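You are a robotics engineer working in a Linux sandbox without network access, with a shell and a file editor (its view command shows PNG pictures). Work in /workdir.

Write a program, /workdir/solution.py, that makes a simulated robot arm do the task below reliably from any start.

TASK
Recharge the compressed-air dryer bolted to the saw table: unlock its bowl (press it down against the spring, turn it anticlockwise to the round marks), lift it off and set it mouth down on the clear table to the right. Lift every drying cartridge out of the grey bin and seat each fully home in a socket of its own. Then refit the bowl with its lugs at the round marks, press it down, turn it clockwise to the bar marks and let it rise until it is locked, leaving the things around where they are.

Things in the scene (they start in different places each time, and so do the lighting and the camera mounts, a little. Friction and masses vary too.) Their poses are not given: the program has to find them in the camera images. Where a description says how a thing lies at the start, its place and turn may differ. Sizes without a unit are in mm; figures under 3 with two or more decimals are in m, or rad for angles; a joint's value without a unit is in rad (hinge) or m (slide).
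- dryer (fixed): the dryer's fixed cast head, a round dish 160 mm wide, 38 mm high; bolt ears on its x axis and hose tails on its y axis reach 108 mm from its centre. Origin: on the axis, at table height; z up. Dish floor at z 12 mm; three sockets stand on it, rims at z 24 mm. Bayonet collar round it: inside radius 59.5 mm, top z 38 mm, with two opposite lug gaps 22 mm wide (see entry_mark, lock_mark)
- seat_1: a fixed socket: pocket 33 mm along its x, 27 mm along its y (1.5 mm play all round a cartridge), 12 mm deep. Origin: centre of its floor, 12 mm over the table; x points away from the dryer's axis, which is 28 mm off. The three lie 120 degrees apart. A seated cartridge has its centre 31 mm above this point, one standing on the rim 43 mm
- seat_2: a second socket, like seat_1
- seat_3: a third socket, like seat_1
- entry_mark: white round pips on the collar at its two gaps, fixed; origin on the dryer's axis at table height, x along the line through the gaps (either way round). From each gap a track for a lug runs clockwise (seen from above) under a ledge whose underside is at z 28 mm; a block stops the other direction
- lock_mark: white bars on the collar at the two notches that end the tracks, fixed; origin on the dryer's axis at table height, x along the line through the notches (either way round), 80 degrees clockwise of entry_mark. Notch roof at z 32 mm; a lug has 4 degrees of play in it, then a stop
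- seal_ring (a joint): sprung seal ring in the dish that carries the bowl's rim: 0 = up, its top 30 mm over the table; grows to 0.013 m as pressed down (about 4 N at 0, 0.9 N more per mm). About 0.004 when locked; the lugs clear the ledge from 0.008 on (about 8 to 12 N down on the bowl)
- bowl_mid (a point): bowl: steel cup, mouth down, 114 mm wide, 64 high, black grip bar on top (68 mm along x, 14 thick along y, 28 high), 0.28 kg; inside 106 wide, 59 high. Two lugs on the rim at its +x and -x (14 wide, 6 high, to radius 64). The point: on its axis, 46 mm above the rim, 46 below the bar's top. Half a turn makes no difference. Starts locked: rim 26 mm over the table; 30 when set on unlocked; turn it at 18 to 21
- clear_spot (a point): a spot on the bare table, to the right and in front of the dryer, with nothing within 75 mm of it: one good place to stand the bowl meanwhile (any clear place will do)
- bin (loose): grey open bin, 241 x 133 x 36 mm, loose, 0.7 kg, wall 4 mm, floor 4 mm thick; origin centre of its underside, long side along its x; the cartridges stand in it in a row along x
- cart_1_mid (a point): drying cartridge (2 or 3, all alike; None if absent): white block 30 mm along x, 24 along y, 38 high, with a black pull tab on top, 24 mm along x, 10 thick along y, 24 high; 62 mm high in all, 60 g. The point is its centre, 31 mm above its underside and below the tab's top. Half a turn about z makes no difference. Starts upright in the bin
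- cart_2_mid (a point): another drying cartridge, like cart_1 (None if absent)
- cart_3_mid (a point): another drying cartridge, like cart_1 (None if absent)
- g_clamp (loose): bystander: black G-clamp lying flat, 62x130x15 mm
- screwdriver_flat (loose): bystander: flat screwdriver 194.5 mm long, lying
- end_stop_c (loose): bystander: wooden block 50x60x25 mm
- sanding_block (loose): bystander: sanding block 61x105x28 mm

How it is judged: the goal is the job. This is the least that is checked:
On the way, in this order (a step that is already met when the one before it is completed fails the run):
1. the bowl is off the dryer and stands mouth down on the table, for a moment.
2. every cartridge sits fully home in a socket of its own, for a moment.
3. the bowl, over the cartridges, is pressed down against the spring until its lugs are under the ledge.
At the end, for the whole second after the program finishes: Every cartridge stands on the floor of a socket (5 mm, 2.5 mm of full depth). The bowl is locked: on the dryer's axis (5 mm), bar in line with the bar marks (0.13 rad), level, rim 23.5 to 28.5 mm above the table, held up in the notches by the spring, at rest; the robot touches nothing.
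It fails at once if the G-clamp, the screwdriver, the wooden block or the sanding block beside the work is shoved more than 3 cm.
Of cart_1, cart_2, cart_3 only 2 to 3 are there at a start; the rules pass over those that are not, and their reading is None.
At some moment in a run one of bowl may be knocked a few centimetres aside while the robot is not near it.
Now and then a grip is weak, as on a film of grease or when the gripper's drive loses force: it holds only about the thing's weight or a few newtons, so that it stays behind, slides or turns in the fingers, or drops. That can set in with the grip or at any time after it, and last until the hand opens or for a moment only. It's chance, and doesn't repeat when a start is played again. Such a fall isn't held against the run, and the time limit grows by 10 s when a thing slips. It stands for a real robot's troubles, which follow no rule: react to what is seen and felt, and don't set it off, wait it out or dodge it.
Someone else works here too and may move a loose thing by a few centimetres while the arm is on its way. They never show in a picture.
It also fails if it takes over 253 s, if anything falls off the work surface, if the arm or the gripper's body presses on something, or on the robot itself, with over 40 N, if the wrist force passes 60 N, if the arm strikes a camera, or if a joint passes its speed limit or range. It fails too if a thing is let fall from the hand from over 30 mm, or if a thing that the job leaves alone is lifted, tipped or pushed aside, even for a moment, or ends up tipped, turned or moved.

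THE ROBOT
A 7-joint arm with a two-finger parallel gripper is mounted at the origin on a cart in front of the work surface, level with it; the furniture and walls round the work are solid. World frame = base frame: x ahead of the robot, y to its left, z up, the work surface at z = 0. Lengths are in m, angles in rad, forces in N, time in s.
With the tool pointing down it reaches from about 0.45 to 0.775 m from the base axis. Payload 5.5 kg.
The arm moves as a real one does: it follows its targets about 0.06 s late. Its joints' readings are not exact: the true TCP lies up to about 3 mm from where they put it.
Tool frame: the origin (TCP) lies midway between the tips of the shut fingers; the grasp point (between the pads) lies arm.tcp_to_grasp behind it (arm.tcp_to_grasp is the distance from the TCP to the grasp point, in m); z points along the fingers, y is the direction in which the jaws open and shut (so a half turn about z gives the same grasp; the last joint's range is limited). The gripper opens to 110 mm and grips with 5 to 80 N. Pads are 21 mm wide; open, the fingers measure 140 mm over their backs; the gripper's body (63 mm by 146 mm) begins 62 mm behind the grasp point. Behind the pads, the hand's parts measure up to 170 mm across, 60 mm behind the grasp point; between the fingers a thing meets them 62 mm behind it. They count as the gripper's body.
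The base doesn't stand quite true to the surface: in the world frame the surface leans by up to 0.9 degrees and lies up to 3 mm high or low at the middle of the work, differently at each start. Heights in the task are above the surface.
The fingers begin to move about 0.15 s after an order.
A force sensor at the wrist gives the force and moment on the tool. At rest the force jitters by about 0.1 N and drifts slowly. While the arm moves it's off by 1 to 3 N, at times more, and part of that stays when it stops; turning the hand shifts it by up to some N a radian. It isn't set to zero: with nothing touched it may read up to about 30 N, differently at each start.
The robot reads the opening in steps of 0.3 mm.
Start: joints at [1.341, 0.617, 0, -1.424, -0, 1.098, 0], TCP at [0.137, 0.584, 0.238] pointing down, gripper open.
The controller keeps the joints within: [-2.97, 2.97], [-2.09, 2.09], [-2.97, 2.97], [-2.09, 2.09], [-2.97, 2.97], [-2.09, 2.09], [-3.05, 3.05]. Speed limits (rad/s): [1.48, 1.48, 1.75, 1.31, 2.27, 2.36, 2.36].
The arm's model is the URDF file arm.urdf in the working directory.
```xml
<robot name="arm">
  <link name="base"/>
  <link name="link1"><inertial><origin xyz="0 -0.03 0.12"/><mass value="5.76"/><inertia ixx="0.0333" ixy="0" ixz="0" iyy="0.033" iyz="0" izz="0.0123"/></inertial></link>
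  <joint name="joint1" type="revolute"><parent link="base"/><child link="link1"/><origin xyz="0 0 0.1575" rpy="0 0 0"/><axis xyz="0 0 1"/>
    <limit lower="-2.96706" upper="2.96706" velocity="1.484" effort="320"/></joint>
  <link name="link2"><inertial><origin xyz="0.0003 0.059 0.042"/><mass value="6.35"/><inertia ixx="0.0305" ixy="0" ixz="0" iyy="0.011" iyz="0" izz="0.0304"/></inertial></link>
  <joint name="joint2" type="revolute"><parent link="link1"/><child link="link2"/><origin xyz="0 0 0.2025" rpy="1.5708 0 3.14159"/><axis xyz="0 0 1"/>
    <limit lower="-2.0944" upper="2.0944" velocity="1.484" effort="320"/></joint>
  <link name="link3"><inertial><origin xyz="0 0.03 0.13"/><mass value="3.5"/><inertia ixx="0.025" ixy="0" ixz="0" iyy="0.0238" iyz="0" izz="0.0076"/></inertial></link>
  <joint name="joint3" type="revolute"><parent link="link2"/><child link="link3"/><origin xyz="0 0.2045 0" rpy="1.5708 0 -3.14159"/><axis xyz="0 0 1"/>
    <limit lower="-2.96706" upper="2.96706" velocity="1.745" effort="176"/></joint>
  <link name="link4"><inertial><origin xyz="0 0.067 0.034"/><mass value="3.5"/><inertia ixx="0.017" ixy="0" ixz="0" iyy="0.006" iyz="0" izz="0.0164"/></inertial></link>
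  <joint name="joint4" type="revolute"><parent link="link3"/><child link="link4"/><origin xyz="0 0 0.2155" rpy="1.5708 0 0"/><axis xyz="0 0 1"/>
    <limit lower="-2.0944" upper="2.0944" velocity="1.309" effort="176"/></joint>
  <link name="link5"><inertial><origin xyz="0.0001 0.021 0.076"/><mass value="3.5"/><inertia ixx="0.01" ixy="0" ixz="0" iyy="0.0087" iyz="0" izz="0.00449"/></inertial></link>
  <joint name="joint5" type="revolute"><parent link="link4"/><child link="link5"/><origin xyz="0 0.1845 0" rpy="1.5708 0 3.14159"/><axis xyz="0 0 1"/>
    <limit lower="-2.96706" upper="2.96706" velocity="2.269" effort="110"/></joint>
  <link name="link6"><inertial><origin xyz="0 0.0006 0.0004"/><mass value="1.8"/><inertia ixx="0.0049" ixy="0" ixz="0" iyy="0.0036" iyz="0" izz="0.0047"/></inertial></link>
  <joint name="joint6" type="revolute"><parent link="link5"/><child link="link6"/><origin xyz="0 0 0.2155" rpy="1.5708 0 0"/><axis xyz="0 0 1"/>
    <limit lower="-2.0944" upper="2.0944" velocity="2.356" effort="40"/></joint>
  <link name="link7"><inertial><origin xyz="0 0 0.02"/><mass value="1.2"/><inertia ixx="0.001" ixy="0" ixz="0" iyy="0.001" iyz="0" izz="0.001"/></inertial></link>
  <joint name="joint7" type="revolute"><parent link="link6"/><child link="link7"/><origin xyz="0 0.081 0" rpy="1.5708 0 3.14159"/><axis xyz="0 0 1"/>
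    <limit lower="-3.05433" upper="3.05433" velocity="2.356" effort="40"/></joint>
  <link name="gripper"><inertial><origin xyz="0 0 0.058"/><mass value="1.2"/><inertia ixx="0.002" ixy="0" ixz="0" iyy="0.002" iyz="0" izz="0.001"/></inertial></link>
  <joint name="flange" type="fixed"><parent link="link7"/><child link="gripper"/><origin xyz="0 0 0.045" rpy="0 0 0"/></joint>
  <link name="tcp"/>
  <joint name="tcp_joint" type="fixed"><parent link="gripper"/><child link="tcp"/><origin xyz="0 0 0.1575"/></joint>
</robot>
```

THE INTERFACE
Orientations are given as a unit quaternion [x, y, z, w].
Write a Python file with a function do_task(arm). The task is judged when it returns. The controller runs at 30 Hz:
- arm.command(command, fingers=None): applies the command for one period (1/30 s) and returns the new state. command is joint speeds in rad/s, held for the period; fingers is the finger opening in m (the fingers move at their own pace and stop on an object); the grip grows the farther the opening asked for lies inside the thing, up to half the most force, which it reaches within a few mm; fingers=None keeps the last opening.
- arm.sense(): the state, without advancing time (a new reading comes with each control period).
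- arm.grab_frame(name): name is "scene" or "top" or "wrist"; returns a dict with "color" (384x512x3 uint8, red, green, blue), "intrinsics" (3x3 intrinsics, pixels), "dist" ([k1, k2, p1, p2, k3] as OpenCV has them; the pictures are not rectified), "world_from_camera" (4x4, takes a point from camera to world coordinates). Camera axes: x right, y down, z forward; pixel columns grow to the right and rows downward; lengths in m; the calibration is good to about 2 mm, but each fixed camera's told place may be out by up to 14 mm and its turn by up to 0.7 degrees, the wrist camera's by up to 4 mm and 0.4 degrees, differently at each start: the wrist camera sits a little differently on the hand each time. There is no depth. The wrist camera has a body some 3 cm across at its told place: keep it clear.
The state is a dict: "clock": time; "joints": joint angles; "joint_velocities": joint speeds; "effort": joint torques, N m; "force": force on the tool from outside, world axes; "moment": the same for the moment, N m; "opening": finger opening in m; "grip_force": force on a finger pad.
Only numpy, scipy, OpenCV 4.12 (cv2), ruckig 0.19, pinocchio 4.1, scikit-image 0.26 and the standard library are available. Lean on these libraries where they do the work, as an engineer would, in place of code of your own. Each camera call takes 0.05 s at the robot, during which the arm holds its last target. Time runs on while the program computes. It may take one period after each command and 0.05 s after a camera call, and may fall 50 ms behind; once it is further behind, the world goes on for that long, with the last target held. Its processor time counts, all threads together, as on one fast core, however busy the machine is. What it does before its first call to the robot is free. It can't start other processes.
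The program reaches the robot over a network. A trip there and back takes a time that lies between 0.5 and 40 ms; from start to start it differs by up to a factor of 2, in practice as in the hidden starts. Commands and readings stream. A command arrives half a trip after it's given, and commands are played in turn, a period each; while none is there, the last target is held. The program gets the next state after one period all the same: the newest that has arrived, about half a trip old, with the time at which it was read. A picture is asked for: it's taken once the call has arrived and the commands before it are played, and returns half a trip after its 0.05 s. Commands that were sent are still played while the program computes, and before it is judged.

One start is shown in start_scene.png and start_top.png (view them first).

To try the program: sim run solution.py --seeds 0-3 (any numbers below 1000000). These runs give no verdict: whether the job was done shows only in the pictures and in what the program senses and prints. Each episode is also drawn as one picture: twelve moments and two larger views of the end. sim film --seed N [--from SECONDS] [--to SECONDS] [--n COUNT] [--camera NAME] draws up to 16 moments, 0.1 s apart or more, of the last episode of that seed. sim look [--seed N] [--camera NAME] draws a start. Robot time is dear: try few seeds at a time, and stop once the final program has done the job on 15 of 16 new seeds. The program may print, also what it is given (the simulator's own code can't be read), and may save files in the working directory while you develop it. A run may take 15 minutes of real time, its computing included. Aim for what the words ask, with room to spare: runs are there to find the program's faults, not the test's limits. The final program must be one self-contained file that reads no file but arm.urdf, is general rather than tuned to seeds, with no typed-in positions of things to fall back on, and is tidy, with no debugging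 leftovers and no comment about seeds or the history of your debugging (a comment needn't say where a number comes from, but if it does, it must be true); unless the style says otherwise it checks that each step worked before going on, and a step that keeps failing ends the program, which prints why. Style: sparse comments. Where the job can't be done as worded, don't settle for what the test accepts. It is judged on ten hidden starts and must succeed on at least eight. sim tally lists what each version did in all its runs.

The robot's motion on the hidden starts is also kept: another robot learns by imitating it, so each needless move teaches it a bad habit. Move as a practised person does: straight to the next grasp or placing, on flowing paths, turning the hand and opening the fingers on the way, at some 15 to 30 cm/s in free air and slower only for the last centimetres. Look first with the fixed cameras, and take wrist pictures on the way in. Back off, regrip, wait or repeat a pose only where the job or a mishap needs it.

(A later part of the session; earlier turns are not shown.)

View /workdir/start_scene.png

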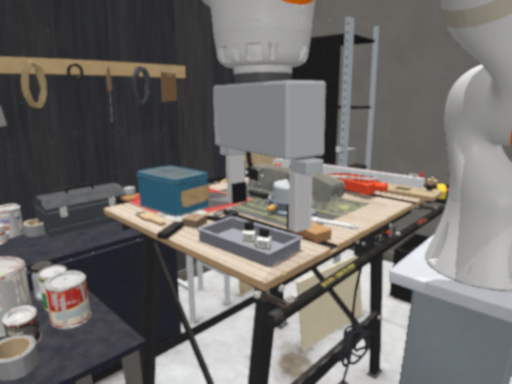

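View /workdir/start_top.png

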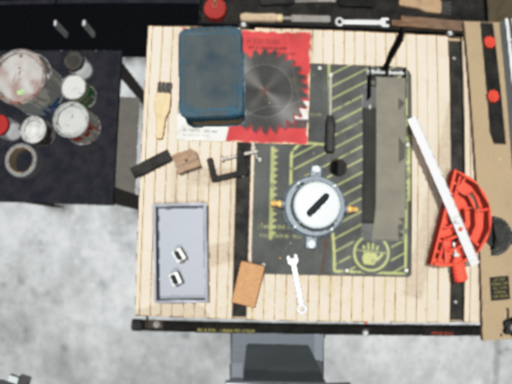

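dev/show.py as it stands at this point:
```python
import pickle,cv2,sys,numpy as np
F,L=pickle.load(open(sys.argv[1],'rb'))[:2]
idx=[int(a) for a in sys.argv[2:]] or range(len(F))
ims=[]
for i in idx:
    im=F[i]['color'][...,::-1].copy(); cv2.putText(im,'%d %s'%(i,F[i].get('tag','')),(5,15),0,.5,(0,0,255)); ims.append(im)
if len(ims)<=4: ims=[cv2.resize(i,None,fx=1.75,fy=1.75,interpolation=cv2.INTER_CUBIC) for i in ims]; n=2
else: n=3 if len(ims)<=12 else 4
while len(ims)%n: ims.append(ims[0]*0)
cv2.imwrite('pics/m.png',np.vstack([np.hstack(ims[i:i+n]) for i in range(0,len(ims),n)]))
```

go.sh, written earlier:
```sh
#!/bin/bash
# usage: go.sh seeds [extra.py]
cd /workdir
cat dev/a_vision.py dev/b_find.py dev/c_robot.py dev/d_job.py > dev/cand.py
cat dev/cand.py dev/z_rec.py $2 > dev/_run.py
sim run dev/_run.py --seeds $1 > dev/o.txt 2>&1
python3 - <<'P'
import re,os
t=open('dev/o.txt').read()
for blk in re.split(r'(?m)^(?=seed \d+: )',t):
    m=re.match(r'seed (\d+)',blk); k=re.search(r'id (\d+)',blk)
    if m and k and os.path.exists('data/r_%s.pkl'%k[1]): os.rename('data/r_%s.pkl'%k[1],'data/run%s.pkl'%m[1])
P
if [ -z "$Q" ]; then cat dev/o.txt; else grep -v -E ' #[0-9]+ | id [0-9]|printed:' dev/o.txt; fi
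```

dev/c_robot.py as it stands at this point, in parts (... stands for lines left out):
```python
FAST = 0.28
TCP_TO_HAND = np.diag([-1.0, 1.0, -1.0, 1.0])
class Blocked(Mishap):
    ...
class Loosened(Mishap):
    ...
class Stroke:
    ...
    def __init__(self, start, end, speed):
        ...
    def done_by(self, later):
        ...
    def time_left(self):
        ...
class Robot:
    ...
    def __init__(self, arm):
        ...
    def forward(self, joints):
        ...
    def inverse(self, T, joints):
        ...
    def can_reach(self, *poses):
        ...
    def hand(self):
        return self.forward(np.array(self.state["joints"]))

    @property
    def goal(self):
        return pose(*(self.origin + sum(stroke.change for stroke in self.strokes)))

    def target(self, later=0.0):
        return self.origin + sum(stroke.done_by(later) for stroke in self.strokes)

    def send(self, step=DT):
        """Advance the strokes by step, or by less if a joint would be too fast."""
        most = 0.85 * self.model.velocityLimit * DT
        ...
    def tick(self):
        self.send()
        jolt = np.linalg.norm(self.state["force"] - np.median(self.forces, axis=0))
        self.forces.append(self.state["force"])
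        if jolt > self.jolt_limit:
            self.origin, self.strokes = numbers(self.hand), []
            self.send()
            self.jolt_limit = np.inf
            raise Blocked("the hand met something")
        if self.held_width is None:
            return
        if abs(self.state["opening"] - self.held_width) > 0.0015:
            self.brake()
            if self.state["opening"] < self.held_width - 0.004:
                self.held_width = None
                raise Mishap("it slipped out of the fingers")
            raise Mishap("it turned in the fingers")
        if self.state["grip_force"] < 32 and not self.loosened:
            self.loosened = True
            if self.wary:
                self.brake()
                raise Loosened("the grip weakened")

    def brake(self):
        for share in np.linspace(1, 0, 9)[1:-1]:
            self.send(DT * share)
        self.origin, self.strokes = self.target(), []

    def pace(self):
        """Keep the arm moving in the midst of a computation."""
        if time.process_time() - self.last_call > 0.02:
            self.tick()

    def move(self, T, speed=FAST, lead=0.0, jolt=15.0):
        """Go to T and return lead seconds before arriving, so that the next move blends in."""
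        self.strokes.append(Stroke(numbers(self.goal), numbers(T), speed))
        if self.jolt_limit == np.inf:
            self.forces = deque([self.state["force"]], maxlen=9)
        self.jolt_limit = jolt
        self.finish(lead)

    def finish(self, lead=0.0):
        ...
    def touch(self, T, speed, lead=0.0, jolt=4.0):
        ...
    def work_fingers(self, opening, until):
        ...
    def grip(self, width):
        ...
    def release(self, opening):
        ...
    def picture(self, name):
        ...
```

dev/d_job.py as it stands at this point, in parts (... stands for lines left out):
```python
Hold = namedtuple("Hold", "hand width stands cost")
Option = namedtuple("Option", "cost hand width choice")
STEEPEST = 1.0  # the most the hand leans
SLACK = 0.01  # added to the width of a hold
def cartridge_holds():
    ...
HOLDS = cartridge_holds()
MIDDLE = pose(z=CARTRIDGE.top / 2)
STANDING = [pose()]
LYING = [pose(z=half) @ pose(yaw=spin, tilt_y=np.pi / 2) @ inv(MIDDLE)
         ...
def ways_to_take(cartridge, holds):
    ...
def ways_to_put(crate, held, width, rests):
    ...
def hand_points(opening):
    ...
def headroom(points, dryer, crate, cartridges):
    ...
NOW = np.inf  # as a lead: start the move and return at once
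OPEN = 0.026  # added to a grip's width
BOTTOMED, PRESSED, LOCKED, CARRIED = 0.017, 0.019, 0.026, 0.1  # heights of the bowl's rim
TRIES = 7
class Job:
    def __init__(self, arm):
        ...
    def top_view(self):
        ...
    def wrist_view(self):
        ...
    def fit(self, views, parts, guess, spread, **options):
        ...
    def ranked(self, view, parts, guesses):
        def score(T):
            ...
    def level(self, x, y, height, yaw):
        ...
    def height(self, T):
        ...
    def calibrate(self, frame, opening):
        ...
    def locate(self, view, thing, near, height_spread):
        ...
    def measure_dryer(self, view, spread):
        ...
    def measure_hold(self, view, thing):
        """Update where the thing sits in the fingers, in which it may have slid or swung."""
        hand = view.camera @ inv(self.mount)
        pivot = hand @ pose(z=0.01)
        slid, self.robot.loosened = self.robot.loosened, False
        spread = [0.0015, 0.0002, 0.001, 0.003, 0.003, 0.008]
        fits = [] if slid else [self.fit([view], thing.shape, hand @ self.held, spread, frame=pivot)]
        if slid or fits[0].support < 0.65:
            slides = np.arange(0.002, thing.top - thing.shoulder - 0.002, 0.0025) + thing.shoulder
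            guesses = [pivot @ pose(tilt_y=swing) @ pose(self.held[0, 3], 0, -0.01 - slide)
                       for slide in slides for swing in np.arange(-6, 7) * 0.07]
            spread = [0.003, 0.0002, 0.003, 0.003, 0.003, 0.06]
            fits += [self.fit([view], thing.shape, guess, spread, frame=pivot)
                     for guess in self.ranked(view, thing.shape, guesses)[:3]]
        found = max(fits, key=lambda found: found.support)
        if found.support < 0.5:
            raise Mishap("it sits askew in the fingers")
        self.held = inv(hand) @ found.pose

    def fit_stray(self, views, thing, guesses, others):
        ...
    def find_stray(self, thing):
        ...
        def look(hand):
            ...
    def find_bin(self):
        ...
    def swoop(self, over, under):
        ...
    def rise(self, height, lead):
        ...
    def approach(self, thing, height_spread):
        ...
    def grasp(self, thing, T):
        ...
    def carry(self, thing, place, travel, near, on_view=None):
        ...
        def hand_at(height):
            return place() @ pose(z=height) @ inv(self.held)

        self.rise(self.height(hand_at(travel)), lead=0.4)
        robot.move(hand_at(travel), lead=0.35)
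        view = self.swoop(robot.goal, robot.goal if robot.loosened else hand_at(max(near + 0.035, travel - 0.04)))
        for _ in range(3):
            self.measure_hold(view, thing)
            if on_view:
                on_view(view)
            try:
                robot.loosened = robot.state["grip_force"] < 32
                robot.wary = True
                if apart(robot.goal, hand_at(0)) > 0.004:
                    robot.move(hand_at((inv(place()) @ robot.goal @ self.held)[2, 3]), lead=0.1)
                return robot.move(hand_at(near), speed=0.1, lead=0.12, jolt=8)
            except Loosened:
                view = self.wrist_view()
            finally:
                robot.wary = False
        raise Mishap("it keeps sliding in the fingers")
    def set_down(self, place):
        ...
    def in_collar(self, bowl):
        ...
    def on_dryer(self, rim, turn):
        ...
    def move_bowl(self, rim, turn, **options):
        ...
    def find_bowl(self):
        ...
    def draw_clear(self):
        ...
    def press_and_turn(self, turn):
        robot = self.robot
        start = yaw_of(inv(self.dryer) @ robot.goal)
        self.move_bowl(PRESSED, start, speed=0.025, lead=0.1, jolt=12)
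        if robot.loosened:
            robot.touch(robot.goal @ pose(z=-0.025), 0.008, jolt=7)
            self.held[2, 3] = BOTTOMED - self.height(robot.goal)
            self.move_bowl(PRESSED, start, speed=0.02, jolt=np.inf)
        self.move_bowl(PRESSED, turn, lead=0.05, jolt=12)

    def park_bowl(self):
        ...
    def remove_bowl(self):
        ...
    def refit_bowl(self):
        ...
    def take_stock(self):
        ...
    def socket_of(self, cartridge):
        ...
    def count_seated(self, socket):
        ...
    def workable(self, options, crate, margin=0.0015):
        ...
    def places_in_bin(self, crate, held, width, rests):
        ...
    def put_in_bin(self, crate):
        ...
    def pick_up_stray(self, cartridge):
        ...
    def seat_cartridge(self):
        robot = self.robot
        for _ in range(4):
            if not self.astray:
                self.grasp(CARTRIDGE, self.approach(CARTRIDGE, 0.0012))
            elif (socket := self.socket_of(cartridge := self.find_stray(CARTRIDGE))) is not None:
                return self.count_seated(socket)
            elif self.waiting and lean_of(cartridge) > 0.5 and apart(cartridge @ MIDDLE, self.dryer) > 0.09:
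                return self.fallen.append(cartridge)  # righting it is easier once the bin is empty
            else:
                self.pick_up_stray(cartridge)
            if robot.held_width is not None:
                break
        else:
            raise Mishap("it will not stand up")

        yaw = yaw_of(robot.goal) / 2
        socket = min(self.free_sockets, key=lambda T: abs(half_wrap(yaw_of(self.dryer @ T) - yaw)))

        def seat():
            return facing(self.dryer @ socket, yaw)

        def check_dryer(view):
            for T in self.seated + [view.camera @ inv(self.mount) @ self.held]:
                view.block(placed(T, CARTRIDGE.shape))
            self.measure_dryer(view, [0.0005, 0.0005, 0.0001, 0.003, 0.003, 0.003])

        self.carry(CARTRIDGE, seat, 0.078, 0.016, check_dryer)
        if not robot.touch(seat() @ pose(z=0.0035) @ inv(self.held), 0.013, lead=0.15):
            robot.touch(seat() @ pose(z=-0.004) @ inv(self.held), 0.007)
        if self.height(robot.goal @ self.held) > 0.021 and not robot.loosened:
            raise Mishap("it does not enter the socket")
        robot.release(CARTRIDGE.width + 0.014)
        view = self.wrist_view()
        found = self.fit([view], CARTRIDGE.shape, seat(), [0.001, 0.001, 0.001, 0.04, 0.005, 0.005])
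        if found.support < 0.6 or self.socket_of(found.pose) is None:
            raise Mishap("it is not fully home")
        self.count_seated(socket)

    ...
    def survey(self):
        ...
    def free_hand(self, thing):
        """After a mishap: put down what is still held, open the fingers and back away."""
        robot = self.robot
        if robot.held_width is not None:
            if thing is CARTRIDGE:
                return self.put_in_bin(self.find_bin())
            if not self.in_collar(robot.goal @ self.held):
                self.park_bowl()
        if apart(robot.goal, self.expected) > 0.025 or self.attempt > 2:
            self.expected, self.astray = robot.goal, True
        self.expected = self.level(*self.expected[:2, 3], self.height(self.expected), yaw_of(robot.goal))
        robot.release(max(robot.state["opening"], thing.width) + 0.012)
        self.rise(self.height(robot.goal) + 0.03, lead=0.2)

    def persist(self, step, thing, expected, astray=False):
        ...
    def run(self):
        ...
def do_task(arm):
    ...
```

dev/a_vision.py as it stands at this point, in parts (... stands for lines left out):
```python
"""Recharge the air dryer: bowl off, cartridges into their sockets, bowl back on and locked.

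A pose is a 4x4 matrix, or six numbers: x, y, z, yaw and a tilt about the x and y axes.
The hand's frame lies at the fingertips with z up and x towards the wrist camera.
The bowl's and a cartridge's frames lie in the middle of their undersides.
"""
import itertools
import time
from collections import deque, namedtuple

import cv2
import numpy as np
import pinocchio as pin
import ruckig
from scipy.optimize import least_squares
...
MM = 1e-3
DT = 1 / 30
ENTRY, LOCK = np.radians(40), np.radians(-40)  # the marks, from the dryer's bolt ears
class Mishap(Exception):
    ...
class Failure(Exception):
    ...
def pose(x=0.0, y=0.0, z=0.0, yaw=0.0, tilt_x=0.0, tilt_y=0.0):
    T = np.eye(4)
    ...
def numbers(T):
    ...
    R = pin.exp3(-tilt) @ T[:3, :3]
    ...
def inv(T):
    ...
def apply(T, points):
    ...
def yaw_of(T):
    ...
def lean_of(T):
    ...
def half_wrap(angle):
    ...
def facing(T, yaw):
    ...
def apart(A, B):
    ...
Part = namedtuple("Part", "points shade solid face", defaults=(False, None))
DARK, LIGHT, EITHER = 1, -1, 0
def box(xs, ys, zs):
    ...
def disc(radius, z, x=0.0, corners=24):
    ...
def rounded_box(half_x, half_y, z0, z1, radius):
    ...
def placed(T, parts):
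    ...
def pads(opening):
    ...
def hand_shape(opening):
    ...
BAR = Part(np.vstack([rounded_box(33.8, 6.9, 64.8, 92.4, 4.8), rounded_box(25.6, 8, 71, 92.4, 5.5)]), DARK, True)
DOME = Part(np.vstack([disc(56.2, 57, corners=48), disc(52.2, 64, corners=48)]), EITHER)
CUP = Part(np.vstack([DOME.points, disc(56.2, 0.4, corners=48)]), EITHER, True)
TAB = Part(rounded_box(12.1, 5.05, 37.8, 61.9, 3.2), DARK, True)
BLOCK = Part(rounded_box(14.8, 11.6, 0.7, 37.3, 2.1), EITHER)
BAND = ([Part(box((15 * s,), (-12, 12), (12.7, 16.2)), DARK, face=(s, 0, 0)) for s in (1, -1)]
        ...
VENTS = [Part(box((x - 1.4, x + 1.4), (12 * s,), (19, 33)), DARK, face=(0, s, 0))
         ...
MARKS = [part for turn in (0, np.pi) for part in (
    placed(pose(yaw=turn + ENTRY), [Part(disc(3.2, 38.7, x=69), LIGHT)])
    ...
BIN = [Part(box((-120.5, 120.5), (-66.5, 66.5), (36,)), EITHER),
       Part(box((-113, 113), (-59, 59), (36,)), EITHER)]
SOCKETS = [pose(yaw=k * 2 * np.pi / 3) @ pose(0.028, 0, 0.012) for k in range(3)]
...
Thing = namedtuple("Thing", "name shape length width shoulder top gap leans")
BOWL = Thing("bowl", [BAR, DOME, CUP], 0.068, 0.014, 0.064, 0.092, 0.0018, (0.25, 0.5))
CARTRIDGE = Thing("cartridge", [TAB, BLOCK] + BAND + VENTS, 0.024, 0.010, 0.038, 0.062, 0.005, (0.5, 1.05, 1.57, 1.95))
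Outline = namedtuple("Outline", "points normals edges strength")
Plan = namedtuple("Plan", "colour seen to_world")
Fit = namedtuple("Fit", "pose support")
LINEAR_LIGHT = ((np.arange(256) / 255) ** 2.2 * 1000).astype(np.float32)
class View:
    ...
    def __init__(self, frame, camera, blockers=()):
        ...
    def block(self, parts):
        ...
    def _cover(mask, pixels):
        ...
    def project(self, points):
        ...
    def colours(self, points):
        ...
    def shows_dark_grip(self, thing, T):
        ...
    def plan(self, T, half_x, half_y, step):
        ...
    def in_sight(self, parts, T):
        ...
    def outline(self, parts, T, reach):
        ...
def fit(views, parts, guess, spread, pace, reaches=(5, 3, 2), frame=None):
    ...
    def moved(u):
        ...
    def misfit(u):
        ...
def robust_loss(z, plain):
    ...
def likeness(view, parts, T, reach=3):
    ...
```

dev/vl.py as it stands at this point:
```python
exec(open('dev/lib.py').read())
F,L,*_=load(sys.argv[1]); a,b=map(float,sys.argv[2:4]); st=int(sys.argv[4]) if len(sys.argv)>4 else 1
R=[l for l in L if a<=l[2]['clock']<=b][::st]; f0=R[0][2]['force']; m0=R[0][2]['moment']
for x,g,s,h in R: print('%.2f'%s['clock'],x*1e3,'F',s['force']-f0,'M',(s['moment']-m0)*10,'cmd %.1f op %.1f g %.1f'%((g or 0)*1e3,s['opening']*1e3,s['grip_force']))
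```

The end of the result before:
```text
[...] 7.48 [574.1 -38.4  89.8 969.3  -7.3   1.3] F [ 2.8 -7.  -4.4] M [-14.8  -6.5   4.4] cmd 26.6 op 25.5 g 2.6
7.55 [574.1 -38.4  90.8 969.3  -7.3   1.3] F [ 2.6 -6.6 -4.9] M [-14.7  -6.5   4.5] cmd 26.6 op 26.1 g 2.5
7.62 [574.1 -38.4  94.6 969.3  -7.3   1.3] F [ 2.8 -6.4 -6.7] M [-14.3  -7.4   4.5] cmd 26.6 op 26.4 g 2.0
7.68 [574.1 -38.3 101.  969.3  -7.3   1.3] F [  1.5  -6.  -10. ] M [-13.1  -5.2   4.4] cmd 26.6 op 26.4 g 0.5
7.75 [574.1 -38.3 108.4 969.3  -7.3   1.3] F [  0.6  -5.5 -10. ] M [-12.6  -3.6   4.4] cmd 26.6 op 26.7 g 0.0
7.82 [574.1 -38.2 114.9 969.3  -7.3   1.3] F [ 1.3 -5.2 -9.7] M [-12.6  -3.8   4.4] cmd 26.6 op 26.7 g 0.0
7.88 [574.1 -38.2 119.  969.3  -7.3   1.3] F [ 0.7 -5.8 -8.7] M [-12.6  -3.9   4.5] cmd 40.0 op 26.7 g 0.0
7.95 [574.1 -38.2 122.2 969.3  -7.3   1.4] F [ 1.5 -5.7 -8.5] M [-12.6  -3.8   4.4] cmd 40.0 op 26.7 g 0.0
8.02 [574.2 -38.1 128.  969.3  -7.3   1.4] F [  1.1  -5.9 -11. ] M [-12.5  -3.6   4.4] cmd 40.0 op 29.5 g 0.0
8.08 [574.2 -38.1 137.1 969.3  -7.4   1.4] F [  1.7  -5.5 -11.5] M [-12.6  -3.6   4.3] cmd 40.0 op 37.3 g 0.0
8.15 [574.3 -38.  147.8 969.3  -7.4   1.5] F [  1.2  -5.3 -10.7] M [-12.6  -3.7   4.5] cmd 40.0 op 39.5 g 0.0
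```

```bash
cd /workdir; cat > /tmp/e.py <<'E'
exec(open('dev/ed.py').read())
rep('c_robot','''            self.brake()
            if self.state["opening"]''','''            self.brake(7)
            if self.state["opening"]''',
'''        if self.state["grip_force"] < 32 and not self.loosened:
            self.loosened = True
            if self.wary:
                self.brake()
                raise Loosened("the grip weakened")

    def brake(self):
        for share in np.linspace(1, 0, 9)[1:-1]:
''','''        if self.grip_is_weak and not self.loosened:
            self.loosened = True
            if self.wary:
                self.brake(2)
                raise Loosened("the grip weakened")

    def brake(self, periods):
        for share in np.linspace(1, 0, periods + 2)[1:-1]:
''',
'''    def target(self''','''    @property
    def grip_is_weak(self):
        return self.state["grip_force"] < 32

    def target(self''',
'''    def move(self, T, speed=FAST, lead=0.0, jolt=15.0):
        """Go to T and return lead seconds before arriving, so that the next move blends in."""
''','''    def move(self, T, speed=FAST, lead=0.0, jolt=15.0, wary=False):
        """Go to T and return lead seconds before arriving, so that the next move blends in.

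        A sudden force above jolt stops the move, and so does a weakening grip if it is wary.
        """
''','''        self.jolt_limit = jolt
        self.finish(lead)
''','''        self.jolt_limit, self.wary = jolt, wary
        try:
            self.finish(lead)
        finally:
            self.wary = False
''')
rep('d_job','''                robot.loosened = robot.state["grip_force"] < 32
                robot.wary = True
                if apart(robot.goal, hand_at(0)) > 0.004:
                    robot.move(hand_at((inv(place()) @ robot.goal @ self.held)[2, 3]), lead=0.1)
                return robot.move(hand_at(near), speed=0.1, lead=0.12, jolt=8)
            except Loosened:
                view = self.wrist_view()
            finally:
                robot.wary = False
''','''                if robot.loosened and not robot.grip_is_weak:
                    raise Loosened
                if apart(robot.goal, hand_at(0)) > 0.004:
                    robot.move(hand_at((inv(place()) @ robot.goal @ self.held)[2, 3]), lead=0.1, wary=True)
                return robot.move(hand_at(near), speed=0.1, lead=0.12, jolt=8, wary=True)
            except Loosened:
                robot.move(robot.goal, lead=0)
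                view = self.wrist_view()
''',
'''        self.move_bowl(PRESSED, start, speed=0.025, lead=0.1, jolt=12)
        if robot.loosened:
            robot.touch(robot.goal @ pose(z=-0.025), 0.008, jolt=7)
''','''        if not robot.loosened:
            with contextlib.suppress(Loosened):
                self.move_bowl(PRESSED, start, speed=0.025, lead=0.1, jolt=12, wary=True)
        if robot.loosened:  # it may have slid, so feel for the end of the spring's travel
            robot.touch(robot.goal @ pose(z=-0.03), 0.008, jolt=7)
''')
rep('a_vision',"import itertools\n","import contextlib\nimport itertools\n")
E
python3 /tmp/e.py; grep -n -A26 "def carry" dev/d_job.py
```

```text
272:    def carry(self, thing, place, travel, near, on_view=None):
273-        """Lift the held thing, fly it over place() and bring it down until it is near above that."""
274-        robot = self.robot
275-
276-        def hand_at(height):
277-            return place() @ pose(z=height) @ inv(self.held)
278-
279-        self.rise(self.height(hand_at(travel)), lead=0.4)
280-        robot.move(hand_at(travel), lead=0.35)
281-        view = self.swoop(robot.goal, robot.goal if robot.loosened else hand_at(max(near + 0.035, travel - 0.04)))
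282-        for _ in range(3):
283-            self.measure_hold(view, thing)
284-            if on_view:
285-                on_view(view)
286-            try:
287-                if robot.loosened and not robot.grip_is_weak:
288-                    raise Loosened
289-                if apart(robot.goal, hand_at(0)) > 0.004:
290-                    robot.move(hand_at((inv(place()) @ robot.goal @ self.held)[2, 3]), lead=0.1, wary=True)
291-                return robot.move(hand_at(near), speed=0.1, lead=0.12, jolt=8, wary=True)
292-            except Loosened:
293-                robot.move(robot.goal, lead=0)
294-                view = self.wrist_view()
295-        raise Mishap("it keeps sliding in the fingers")
296-
297-    def set_down(self, place):
298-        """Lower the held thing the last millimetres on to place, and let go."""
```

```bash
cd /workdir; cat > /tmp/e.py <<'E'
exec(open('dev/ed.py').read())
rep('d_job',"slid, self.robot.loosened = self.robot.loosened, False","slid, self.robot.loosened = self.robot.loosened, self.robot.grip_is_weak",
'''            try:
                if robot.loosened and not robot.grip_is_weak:
                    raise Loosened
                if apart(robot.goal, hand_at(0)) > 0.004:
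                    robot.move(hand_at((inv(place()) @ robot.goal @ self.held)[2, 3]), lead=0.1, wary=True)
                return robot.move(hand_at(near), speed=0.1, lead=0.12, jolt=8, wary=True)
            except Loosened:
                robot.move(robot.goal, lead=0)
                view = self.wrist_view()
''','''            if robot.grip_is_weak or not robot.loosened:  # else it has slid again since the picture
                with contextlib.suppress(Loosened):
                    if apart(robot.goal, hand_at(0)) > 0.004:
                        robot.move(hand_at((inv(place()) @ robot.goal @ self.held)[2, 3]), lead=0.1, wary=True)
                    return robot.move(hand_at(near), speed=0.1, lead=0.12, jolt=8, wary=True)
            view = self.wrist_view()
''')
E
python3 /tmp/e.py; cat > dev/x_dip.py <<'E'
# momentary loss of grip at a chosen height while lowering
import random
random.seed(time.time_ns())
_S=dict(h=None,until=-1,z=0,done=False)
def FAULT(rec,f):
    j=rec.job; r=j.robot; t=rec.st['clock']
    if t<_S['until']: return _S['w']+.0001
    if r.held_width and not _S['done']:
        x=r.target(); z=j.height(pose(*x)@j.held); down=x[2]<_S['z']-1e-5; _S['z']=x[2]
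        if _S['h'] is None: _S['h']=random.uniform(.03,.075) if r.held_width==.01 or j.seated else random.uniform(.006,.045)
        if down and z<_S['h'] and apart(pose(*x),j.expected)>.1:
            _S.update(until=t+DIP,w=r.held_width,done=True); print('%.1f INJECT dip at h=%.0f'%(t,z*1e3))
    if not r.held_width: _S.update(h=None,done=False)
    return f
DIP=.15
E
Q=1 dev/go.sh 13-15 dev/x_dip.py
```

```text
seed 13: ran (38.12 s)
  peaks (forces smoothed over 0.04 s; joint_speed as a share of its limit): {'wrist_N': 19.02, 'joint_speed': 0.55}
    9.3 INJECT dip at h=42
    17.1 INJECT dip at h=54
    24.9 INJECT dip at h=48
    30.9 INJECT dip at h=60
    Done: 2 cartridges seated and the bowl locked.
    end 36.8 weak: ['9.5-9.6 med 0', '17.3-17.4 med 0', '22.3-25.2 med 9', '31.2-31.2 med 1']
seed 14: ran (59.13 s, 0.28 s of it while the program computed)
  peaks (forces smoothed over 0.04 s; joint_speed as a share of its limit): {'wrist_N': 32.12, 'joint_speed': 0.55}; upsets: ['bowl knocked at 19.4 s']
    9.4 INJECT dip at h=27
    9.8 s, bowl: the hand met something
    9.9 s, bowl: the hand met something
    19.5 INJECT dip at h=37
    25.2 INJECT dip at h=46
    33.8 INJECT dip at h=50
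    39.3 s, bowl: it is not where it was
    47.4 INJECT dip at h=66
    48.4 s, bowl: the hand met something
    Done: 3 cartridges seated and the bowl locked.
    end 57.8 weak: ['9.6-9.7 med 2', '19.8-19.9 med 0', '25.5-25.5 med 0', '34.0-34.1 med 0', '47.6-47.7 med 1']
seed 15: stopped at 22.73 s: the force at the wrist passed 60 N (22.73 s, 0.26 s of it while the program computed)
  peaks (forces smoothed over 0.04 s; joint_speed as a share of its limit): {'wrist_N': 61.62, 'joint_speed': 0.55}
    9.4 INJECT dip at h=21
    9.9 s, bowl: the hand met something
    19.3 INJECT dip at h=55
    19.7 s, cartridge: the hand met something
    Traceback (most recent call last):
      File "/workdir/dev/_run.py", line 1225, in command
        s.st=s.arm.command(v,f); r=s.job.robot; s.log.append((r.target(),f,s.st,r.held_width)); return s.st
             ~~~~~~~~~~~~~^^^^^
    Over: ended
    end 22.7 weak: ['9.7-9.7 med 0', '19.5-19.6 med 0']
    Exception ignored in: <_io.TextIOWrapper mode='rw' encoding='UTF-8'>
    Traceback (most recent call last):
    BrokenPipeError: [Errno 32] Broken pipe
seed 13 drawn, picture: /workdir/pics/film_54_13.png
seed 14 drawn, picture: /workdir/pics/film_54_14.png
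seed 15 drawn, picture: /workdir/pics/film_54_15.png
3 run
```

```bash
cd /workdir; python3 dev/vl.py 15 19.3 20.1 1 | cut -c1-140; python3 dev/vl.py 15 21.4 22.8 2 | cut -c1-140; echo; python3 dev/vl.py 14 9.4 11 1 | cut -c1-140; sed -n '/^seed 14/,/^seed 15/p' dev/o.txt | awk '$1>36 && $1<41' | cut -c1-170; python3 dev/show.py data/run14.pkl $(python3 -c "
import pickle;F=pickle.load(open('data/run14.pkl','rb'))[0]
print(*[i for i,f in enumerate(F) if 35<float(f['tag'])<44][-4:])")
```

View /workdir/pics/m.png

```text
19.30 [607.2  50.3  95.5 582.2   4.3  -7.4] F [0. 0. 0.] M [0. 0. 0.] cmd 2.0 op 10.0 g 40.0
19.33 [607.2  50.3  91.8 582.8   4.1  -6.9] F [-0.1  0.6 -0.1] M [0.  0.  0.1] cmd 2.0 op 10.0 g 40.0
19.37 [607.2  50.2  88.3 583.4   3.9  -6.3] F [-0.   0.3 -0.7] M [-0.   0.1  0.1] cmd 10.1 op 10.0 g 40.0
19.40 [607.1  50.2  84.9 584.    3.7  -5.7] F [ 0.5  0.1 -0.2] M [ 0.1 -0.   0.1] cmd 10.1 op 10.0 g 40.0
19.43 [607.   50.2  81.6 584.6   3.5  -5.1] F [ 0.1 -0.2 -0.7] M [ 0.1 -0.1  0.1] cmd 10.1 op 10.0 g 40.0
19.47 [607.   50.1  78.3 585.2   3.3  -4.5] F [ 0.5 -0.4 -1.1] M [0.1 0.1 0.2] cmd 10.1 op 10.0 g 40.0
19.50 [606.9  50.1  75.  585.8   3.1  -4. ] F [ 0.5 -0.2 -0.6] M [0.1 0.1 0.2] cmd 2.0 op 10.0 g 40.0
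19.53 [606.9  50.1  71.8 586.3   2.9  -3.4] F [ 1.   0.2 -0.9] M [0.3 0.1 0.2] cmd 2.0 op 10.0 g 4.0
19.57 [606.9  50.   70.  586.7   2.8  -3.1] F [-0.6  0.2 -0.6] M [ 0.1 -0.2  0.1] cmd 2.0 op 10.0 g 0.0
19.60 [606.8  50.   69.1 586.8   2.7  -2.9] F [ 0.1  0.2 -2.2] M [ 0.1 -0.1  0.1] cmd 2.0 op 10.0 g 0.0
19.70 [606.8  50.   69.1 586.8   2.7  -2.9] F [1.  0.9 7.7] M [ 1.6 -0.6  0.1] cmd 2.0 op 9.0 g 40.0
19.73 [607.   50.1  69.2 586.9   2.8  -3.3] F [0.3 0.4 6.1] M [1.1 0.1 0.1] cmd 2.0 op 8.7 g 40.0
20.02 [607.   50.1  69.2 586.9   2.8  -3.3] F [ 0.1 -0.1  3.2] M [0.2 1.2 0. ] cmd 2.0 op 8.7 g 40.0
20.06 [607.   50.1  69.2 586.9   2.8  -3.3] F [-0.4 -0.   3.1] M [0.2 1.3 0.1] cmd 2.0 op 8.7 g 40.0
20.09 [607.   50.1  69.2 586.9   2.8  -3.3] F [-0.3  0.1  3.2] M [0.3 1.3 0.1] cmd 2.0 op 8.7 g 40.0
21.43 [588.3 133.2 127.9 348.4   3.5  -3. ] F [0. 0. 0.] M [0. 0. 0.] cmd 2.0 op 8.7 g 40.0
21.49 [584.4 151.3 126.3 296.5   3.7  -3. ] F [-1.6 -0.4 -0.3] M [-0.  -0.  -0.1] cmd 2.0 op 8.7 g 40.0
21.56 [580.4 169.5 124.6 244.6   3.8  -2.9] F [ 0.  -0.2  0.9] M [0.1 0.1 0.1] cmd 2.0 op 8.7 g 40.0
21.62 [576.5 187.7 122.9 192.7   4.   -2.8] F [-0.7 -1.7  0.7] M [0.2 0.2 0.1] cmd 2.0 op 8.7 g 40.0
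21.69 [572.5 205.8 121.2 140.8   4.2  -2.8] F [-0.6 -2.4  1.2] M [0.2 0.3 0.2] cmd 2.0 op 8.7 g 40.0
21.76 [568.5 224.  119.6  88.9   4.3  -2.7] F [-2.  -1.8  0.6] M [0.4 0.2 0.3] cmd 2.0 op 8.7 g 40.0
21.82 [564.6 242.1 117.9  37.    4.5  -2.7] F [-1.7 -0.2  0.4] M [0.2 0.4 0.3] cmd 2.0 op 8.7 g 40.0
21.89 [560.7 260.1 116.2 -14.2   4.6  -2.6] F [-2.  -1.2  0.3] M [0.5 0.3 0.4] cmd 2.0 op 8.7 g 40.0
21.96 [557.1 276.3 114.7 -60.7   4.7  -2.6] F [-2.4 -0.8 -0.5] M [1.  0.6 0.5] cmd 2.0 op 8.7 g 40.0
22.02 [554.3 289.2 113.5 -97.5   4.9  -2.5] F [-1.7 -0.4  0.7] M [1.7 0.8 0.6] cmd 2.0 op 8.7 g 40.0
22.09 [ 552.4  298.2  111.8 -123.3    4.9   -2.5] F [-0.8  0.5  1. ] M [2.1 0.9 0.6] cmd 2.0 op 8.7 g 40.0
22.16 [ 551.2  303.4  108.  -137.9    5.    -2.5] F [-1.7 -0.4  1.6] M [2.1 0.9 0.6] cmd 2.0 op 8.7 g 40.0
22.23 [ 550.8  305.2  102.1 -143.1    5.    -2.5] F [-1.7 -0.3  1.7] M [2.  1.  0.6] cmd 2.0 op 8.7 g 40.0
22.29 [ 550.8  305.4   95.4 -143.7    5.    -2.5] F [-0.7 -0.3  2. ] M [1.5 0.8 0.7] cmd 2.0 op 8.7 g 40.0
22.36 [ 550.8  305.4   88.7 -143.7    5.    -2.5] F [-0.8 -1.9  1.6] M [0.9 0.7 0.7] cmd 2.0 op 8.7 g 40.0
22.43 [ 550.8  305.4   82.1 -143.7    5.    -2.5] F [-0.2 -2.5  1. ] M [0.8 0.7 0.7] cmd 2.0 op 8.7 g 40.0
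22.49 [ 550.8  305.4   75.4 -143.7    5.    -2.5] F [-0.6 -1.3  1.3] M [0.6 0.7 0.6] cmd 2.0 op 8.7 g 40.0
22.56 [ 550.8  305.4   68.7 -143.7    5.    -2.5] F [-0.4 -2.4  1.1] M [0.8 0.6 0.6] cmd 2.0 op 8.7 g 40.0
22.62 [ 550.8  305.4   62.1 -143.7    5.    -2.5] F [-0.9 -2.5  1. ] M [0.8 0.6 0.6] cmd 2.0 op 8.7 g 40.0
22.69 [ 550.8  305.4   55.9 -143.7    5.    -2.5] F [  5.6 -11.   75.8] M [-16.5 -10.    0.7] cmd 2.0 op 9.0 g 40.1

9.43 [ 412.8 -255.3   87.8  492.7   -5.3  -10.1] F [0. 0. 0.] M [0. 0. 0.] cmd 14.1 op 14.0 g 40.0
9.46 [ 412.8 -255.3   84.5  492.6   -5.4   -9.7] F [0.9 0.3 0.7] M [-0.1 -0.   0.1] cmd 14.1 op 14.0 g 40.0
9.49 [ 412.8 -255.3   81.2  492.6   -5.6   -9.3] F [0.1 0.5 1.2] M [-0.2 -0.1  0.1] cmd 14.1 op 14.0 g 40.0
9.53 [ 412.8 -255.4   78.   492.5   -5.7   -8.9] F [0.6 0.6 0.7] M [-0.1 -0.1  0.1] cmd 14.1 op 14.0 g 40.0
9.56 [ 412.9 -255.4   75.1  492.5   -5.8   -8.6] F [0.1 0.6 1. ] M [-0.1 -0.1  0.1] cmd 6.0 op 14.0 g 40.0
9.59 [ 412.9 -255.4   72.7  492.4   -5.9   -8.3] F [-0.2  0.4  0.8] M [-0.1 -0.1  0.1] cmd 6.0 op 14.0 g 15.5
9.62 [ 412.9 -255.4   71.5  492.4   -5.9   -8.2] F [-0.2  0.9  2.5] M [ 0.1 -0.   0.1] cmd 6.0 op 14.0 g 0.3
9.66 [ 412.9 -255.4   71.1  492.4   -5.9   -8.1] F [-2.1  1.4  3.4] M [-4.7  0.1 -0. ] cmd 6.0 op 14.0 g 2.5
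9.78 [ 412.9 -255.4   71.1  492.4   -5.9   -8.1] F [-7.5  4.6 34.3] M [ 7.2 13.5  0.1] cmd 6.0 op 13.7 g 40.0
9.81 [ 412.9 -255.4   71.4  492.4   -5.7   -7.7] F [-7.   4.2 31.2] M [ 6.6 12.6  0.1] cmd 6.0 op 13.7 g 40.0
9.84 [ 412.9 -255.4   71.4  492.4   -5.7   -7.7] F [-4.1  3.2 21.4] M [4.  7.2 0. ] cmd 6.0 op 13.7 g 40.0
9.88 [ 412.9 -255.4   71.7  492.4   -5.7   -7.7] F [-1.   1.1  6.7] M [0.  0.9 0.1] cmd 6.0 op 13.7 g 40.0
9.91 [ 412.9 -255.4   71.6  492.4   -5.8   -7.8] F [-0.2  0.3  3.3] M [-1.3 -0.6 -0. ] cmd 6.0 op 13.7 g 40.0
9.94 [ 412.9 -255.4   71.6  492.4   -5.8   -7.8] F [0.  0.  2.7] M [-0.9 -0.5  0.1] cmd 6.0 op 13.7 g 40.0
9.97 [ 412.9 -255.4   71.9  492.4   -5.8   -7.8] F [-0.5  1.2  3.7] M [-0.1 -0.1  0. ] cmd 6.0 op 13.7 g 40.0
10.01 [ 412.9 -255.4   72.6  492.4   -5.8   -7.8] F [0.  0.3 2.1] M [-1.4 -0.9  0.1] cmd 6.0 op 13.7 g 40.0
10.04 [ 412.9 -255.4   74.   492.4   -5.8   -7.8] F [-0.5  0.3  0.2] M [-0.   0.   0.1] cmd 6.0 op 13.7 g 40.0
10.07 [ 412.8 -255.4   76.4  492.4   -5.8   -7.8] F [ 0.1  0.3 -0.6] M [0.  0.  0.1] cmd 6.0 op 13.7 g 40.0
10.11 [ 412.8 -255.4   79.8  492.4   -5.8   -7.8] F [ 0.5  0.1 -0.4] M [0.1 0.1 0.1] cmd 6.0 op 13.7 g 40.0
10.14 [ 412.7 -255.4   84.1  492.4   -5.8   -7.8] F [ 0.3  0.1 -0.8] M [0.  0.1 0. ] cmd 6.0 op 13.7 g 40.0
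10.18 [ 412.7 -255.3   89.5  492.4   -5.8   -7.8] F [ 0.2  0.3 -1.7] M [0.2 0.1 0.1] cmd 6.0 op 13.7 g 40.0
10.21 [ 412.6 -255.3   95.7  492.4   -5.8   -7.8] F [-0.4  0.5 -1.7] M [0.1 0.1 0. ] cmd 6.0 op 13.7 g 40.0
10.24 [ 412.5 -255.3  102.7  492.4   -5.8   -7.8] F [-0.6  0.5 -1.4] M [0.1 0.2 0.1] cmd 6.0 op 13.7 g 40.0
10.28 [ 412.4 -255.3  110.2  492.4   -5.8   -7.8] F [-0.   1.6 -0.6] M [0.  0.  0.1] cmd 6.0 op 13.7 g 40.0
10.31 [ 412.2 -255.2  117.9  492.4   -5.8   -7.8] F [ 0.7  1.2 -1.2] M [0.1 0.1 0.1] cmd 6.0 op 13.7 g 40.0
10.34 [ 412.1 -255.2  125.6  492.4   -5.8   -7.8] F [0.9 0.1 0.4] M [-0.  -0.1  0. ] cmd 6.0 op 13.7 g 40.0
10.38 [ 412.  -255.2  133.1  492.3   -5.8   -7.8] F [-0.4  0.7  0.9] M [-0.  -0.1  0.1] cmd 6.0 op 13.7 g 40.0
10.41 [ 411.9 -255.1  140.   491.7   -5.9   -7.9] F [ 0.8 -0.6  1.7] M [-0.1 -0.1  0.1] cmd 6.0 op 13.7 g 40.0
10.44 [ 411.8 -255.1  146.2  491.5   -6.    -7.9] F [0.2 0.4 1.6] M [-0.1 -0.1  0.1] cmd 6.0 op 13.7 g 40.0
10.47 [ 411.7 -255.1  151.   491.5   -6.    -7.9] F [0.1 0.4 2.6] M [-0.2 -0.2  0.2] cmd 6.0 op 13.7 g 40.0
10.51 [ 411.7 -255.1  154.4  491.5   -6.    -7.9] F [ 0.1 -0.3  4.7] M [-0.2 -0.3  0.1] cmd 6.0 op 13.7 g 40.0
10.54 [ 411.7 -255.1  156.2  491.5   -6.    -7.9] F [0.4 0.3 5.5] M [-0.3 -0.3  0. ] cmd 6.0 op 13.7 g 40.0
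10.57 [ 411.7 -255.1  156.5  491.5   -6.    -7.9] F [1.6 0.3 5.5] M [-0.3 -0.4  0.1] cmd 6.0 op 13.7 g 40.0
10.61 [ 411.7 -255.1  155.5  491.5   -6.    -7.9] F [ 0.2 -0.   5.2] M [-0.3 -0.3  0.1] cmd 6.0 op 13.7 g 40.0
10.72 [ 411.7 -255.1  153.6  491.5   -6.    -7.9] F [0.4 0.4 0.7] M [0.1 0.1 0. ] cmd 6.0 op 13.7 g 40.0
10.76 [ 411.7 -255.1  151.2  491.5   -6.    -7.9] F [0.5 0.6 3.5] M [-0.2 -0.2  0.1] cmd 6.0 op 13.7 g 40.0
10.79 [ 411.8 -255.1  148.3  491.5   -6.    -7.9] F [0.8 0.2 3.3] M [-0.2 -0.3  0.1] cmd 6.0 op 13.7 g 40.0
10.82 [ 411.8 -255.1  145.   491.5   -6.    -7.9] F [1.  0.3 2.7] M [-0.2 -0.3  0. ] cmd 6.0 op 13.7 g 40.0
10.86 [ 411.9 -255.1  141.1  491.5   -5.9   -7.9] F [1.  0.5 2.1] M [-0.2 -0.1  0.2] cmd 6.0 op 13.7 g 40.0
10.89 [ 412.  -255.1  136.4  491.5   -5.9   -7.8] F [0.5 0.6 2.9] M [-0.2 -0.2  0.2] cmd 6.0 op 13.7 g 40.0
10.93 [ 412.1 -255.1  131.   491.5   -5.8   -7.8] F [0.6 1.1 3.4] M [-0.2 -0.2  0.2] cmd 6.0 op 13.7 g 40.0
10.96 [ 412.1 -255.2  125.3  491.5   -5.7   -7.7] F [0.8 0.3 2.8] M [-0.2 -0.2  0.2] cmd 6.0 op 13.7 g 40.0
10.99 [ 412.2 -255.2  119.3  491.5   -5.7   -7.6] F [1.4 1.1 2.6] M [-0.2 -0.3  0.1] cmd 6.0 op 13.7 g 40.0
     37.2 +0.00 #25 seat_cartridge f[20] s=0.94 d [ 0.3  0.3 -0.2 -2.6  4.4  2.6] -> [564.9  53.5  11.3 841.3  -8.1 -11.3]
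    39.3 s, bowl: it is not where it was
```

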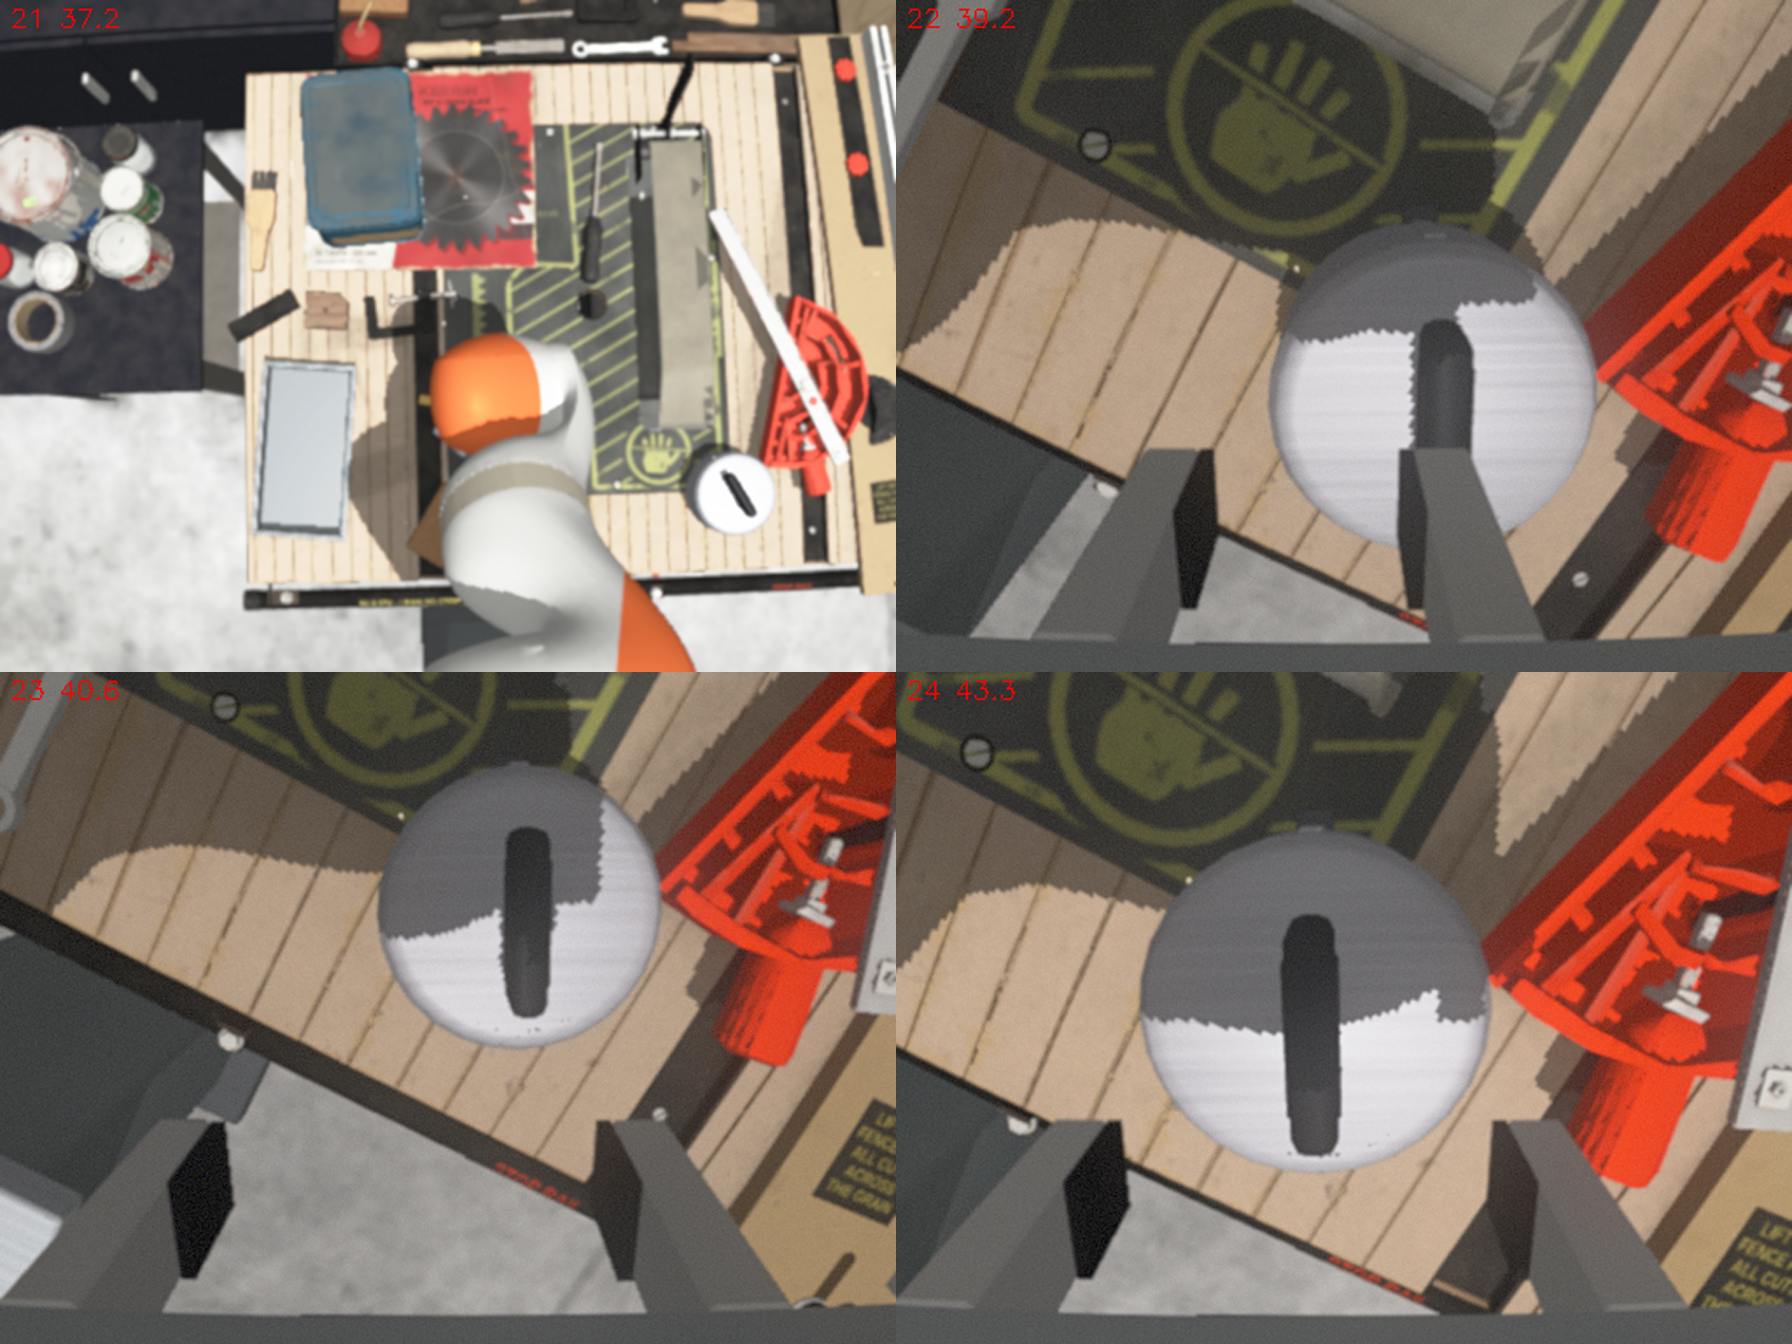

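```bash
cd /workdir; cat > /tmp/e.py <<'E'
exec(open('dev/ed.py').read())
rep('c_robot','''            self.origin, self.strokes = numbers(self.hand), []
            self.send()
            self.jolt_limit = np.inf
            raise Blocked''','''            self.stop()
            raise Blocked''',"self.brake(7)","self.brake()","self.brake(2)","self.stop()",
'''    def brake(self, periods):
        for share in np.linspace(1, 0, periods + 2)[1:-1]:
''','''    def stop(self):
        """Hold the hand where it is; as it lags its target, this also eases any contact."""
        self.origin, self.strokes, self.jolt_limit = numbers(self.hand), [], np.inf
        self.send()

    def brake(self):
        for share in np.linspace(1, 0, 9)[1:-1]:
''')
rep('d_job','''        if robot.held_width is not None:
            if thing is CARTRIDGE:
                return''','''        if robot.held_width is not None:
            robot.loosened = True
            robot.move(pose(z=0.002) @ robot.goal, speed=0.01, jolt=np.inf)
            if thing is CARTRIDGE:
                return''')
E
python3 /tmp/e.py; python3 - <<'E'
exec(open('dev/lib.py').read())
F,L,fits,info=load(14); top=View(F[21],info['shift']@F[21]['world_from_camera'])
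near=pose(.412,-.255,-.003,.49)
for T in find_grips(top,BOWL,near,.09): print(numbers(T)*1e3,likeness(top,BOWL.shape[:2],T,2),likeness(top,BOWL.shape[:1],T,2))
print([numbers(f['pose'])*1e3 for f in fits if f['who']=='fit_stray'][-1])
for s in (0,1,2,3,7,8,10,11,12,13):
    F,L,fits,info=load(s); i=[i for i,f in enumerate(F) if f['name']=='top'][-1]; top=View(F[i],info['shift']@F[i]['world_from_camera'])
    print(s,[(numbers(T)[:2]*1e3,round(likeness(top,BOWL.shape[:2],T,2),2)) for T in find_grips(top,BOWL,pose(.41,-.245,info['dryer'][2,3]),.09)])
E
```

```text
[  426.7  -294.2    -3.  -2591.6    -0.      0. ] 0.6648303156135605 0.9961000846061967
[546.6  32.5  29.8 495.8  -3.3 -12.9]
0 [(array([ 404.7, -223.8]), np.float64(0.65))]
1 [(array([ 420.4, -244.9]), np.float64(0.68))]
2 [(array([ 408.7, -230.7]), np.float64(0.77)), (array([ 432. , -165.4]), np.float64(0.42)), (array([ 469.1, -272.1]), np.float64(0.36))]
3 [(array([ 399. , -275.3]), np.float64(0.69))]
7 [(array([ 402.8, -166.5]), np.float64(0.46)), (array([ 364.5, -218.7]), np.float64(0.7)), (array([ 406.8, -176.7]), np.float64(0.41)), (array([ 469.9, -273.2]), np.float64(0.44))]
8 [(array([ 429.2, -206.3]), np.float64(0.86))]
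10 [(array([ 409.8, -248.4]), np.float64(0.61)), (array([ 403.6, -185.9]), np.float64(0.32)), (array([ 460.1, -202.3]), np.float64(0.32))]
11 [(array([ 411.5, -224.6]), np.float64(0.79))]
12 [(array([ 432.5, -221. ]), np.float64(0.89)), (array([ 482.1, -273.3]), np.float64(0.48))]
13 [(array([ 407.2, -238.2]), np.float64(0.83)), (array([ 409.1, -172.5]), np.float64(0.36)), (array([ 475.3, -276.9]), np.float64(0.47))]
```

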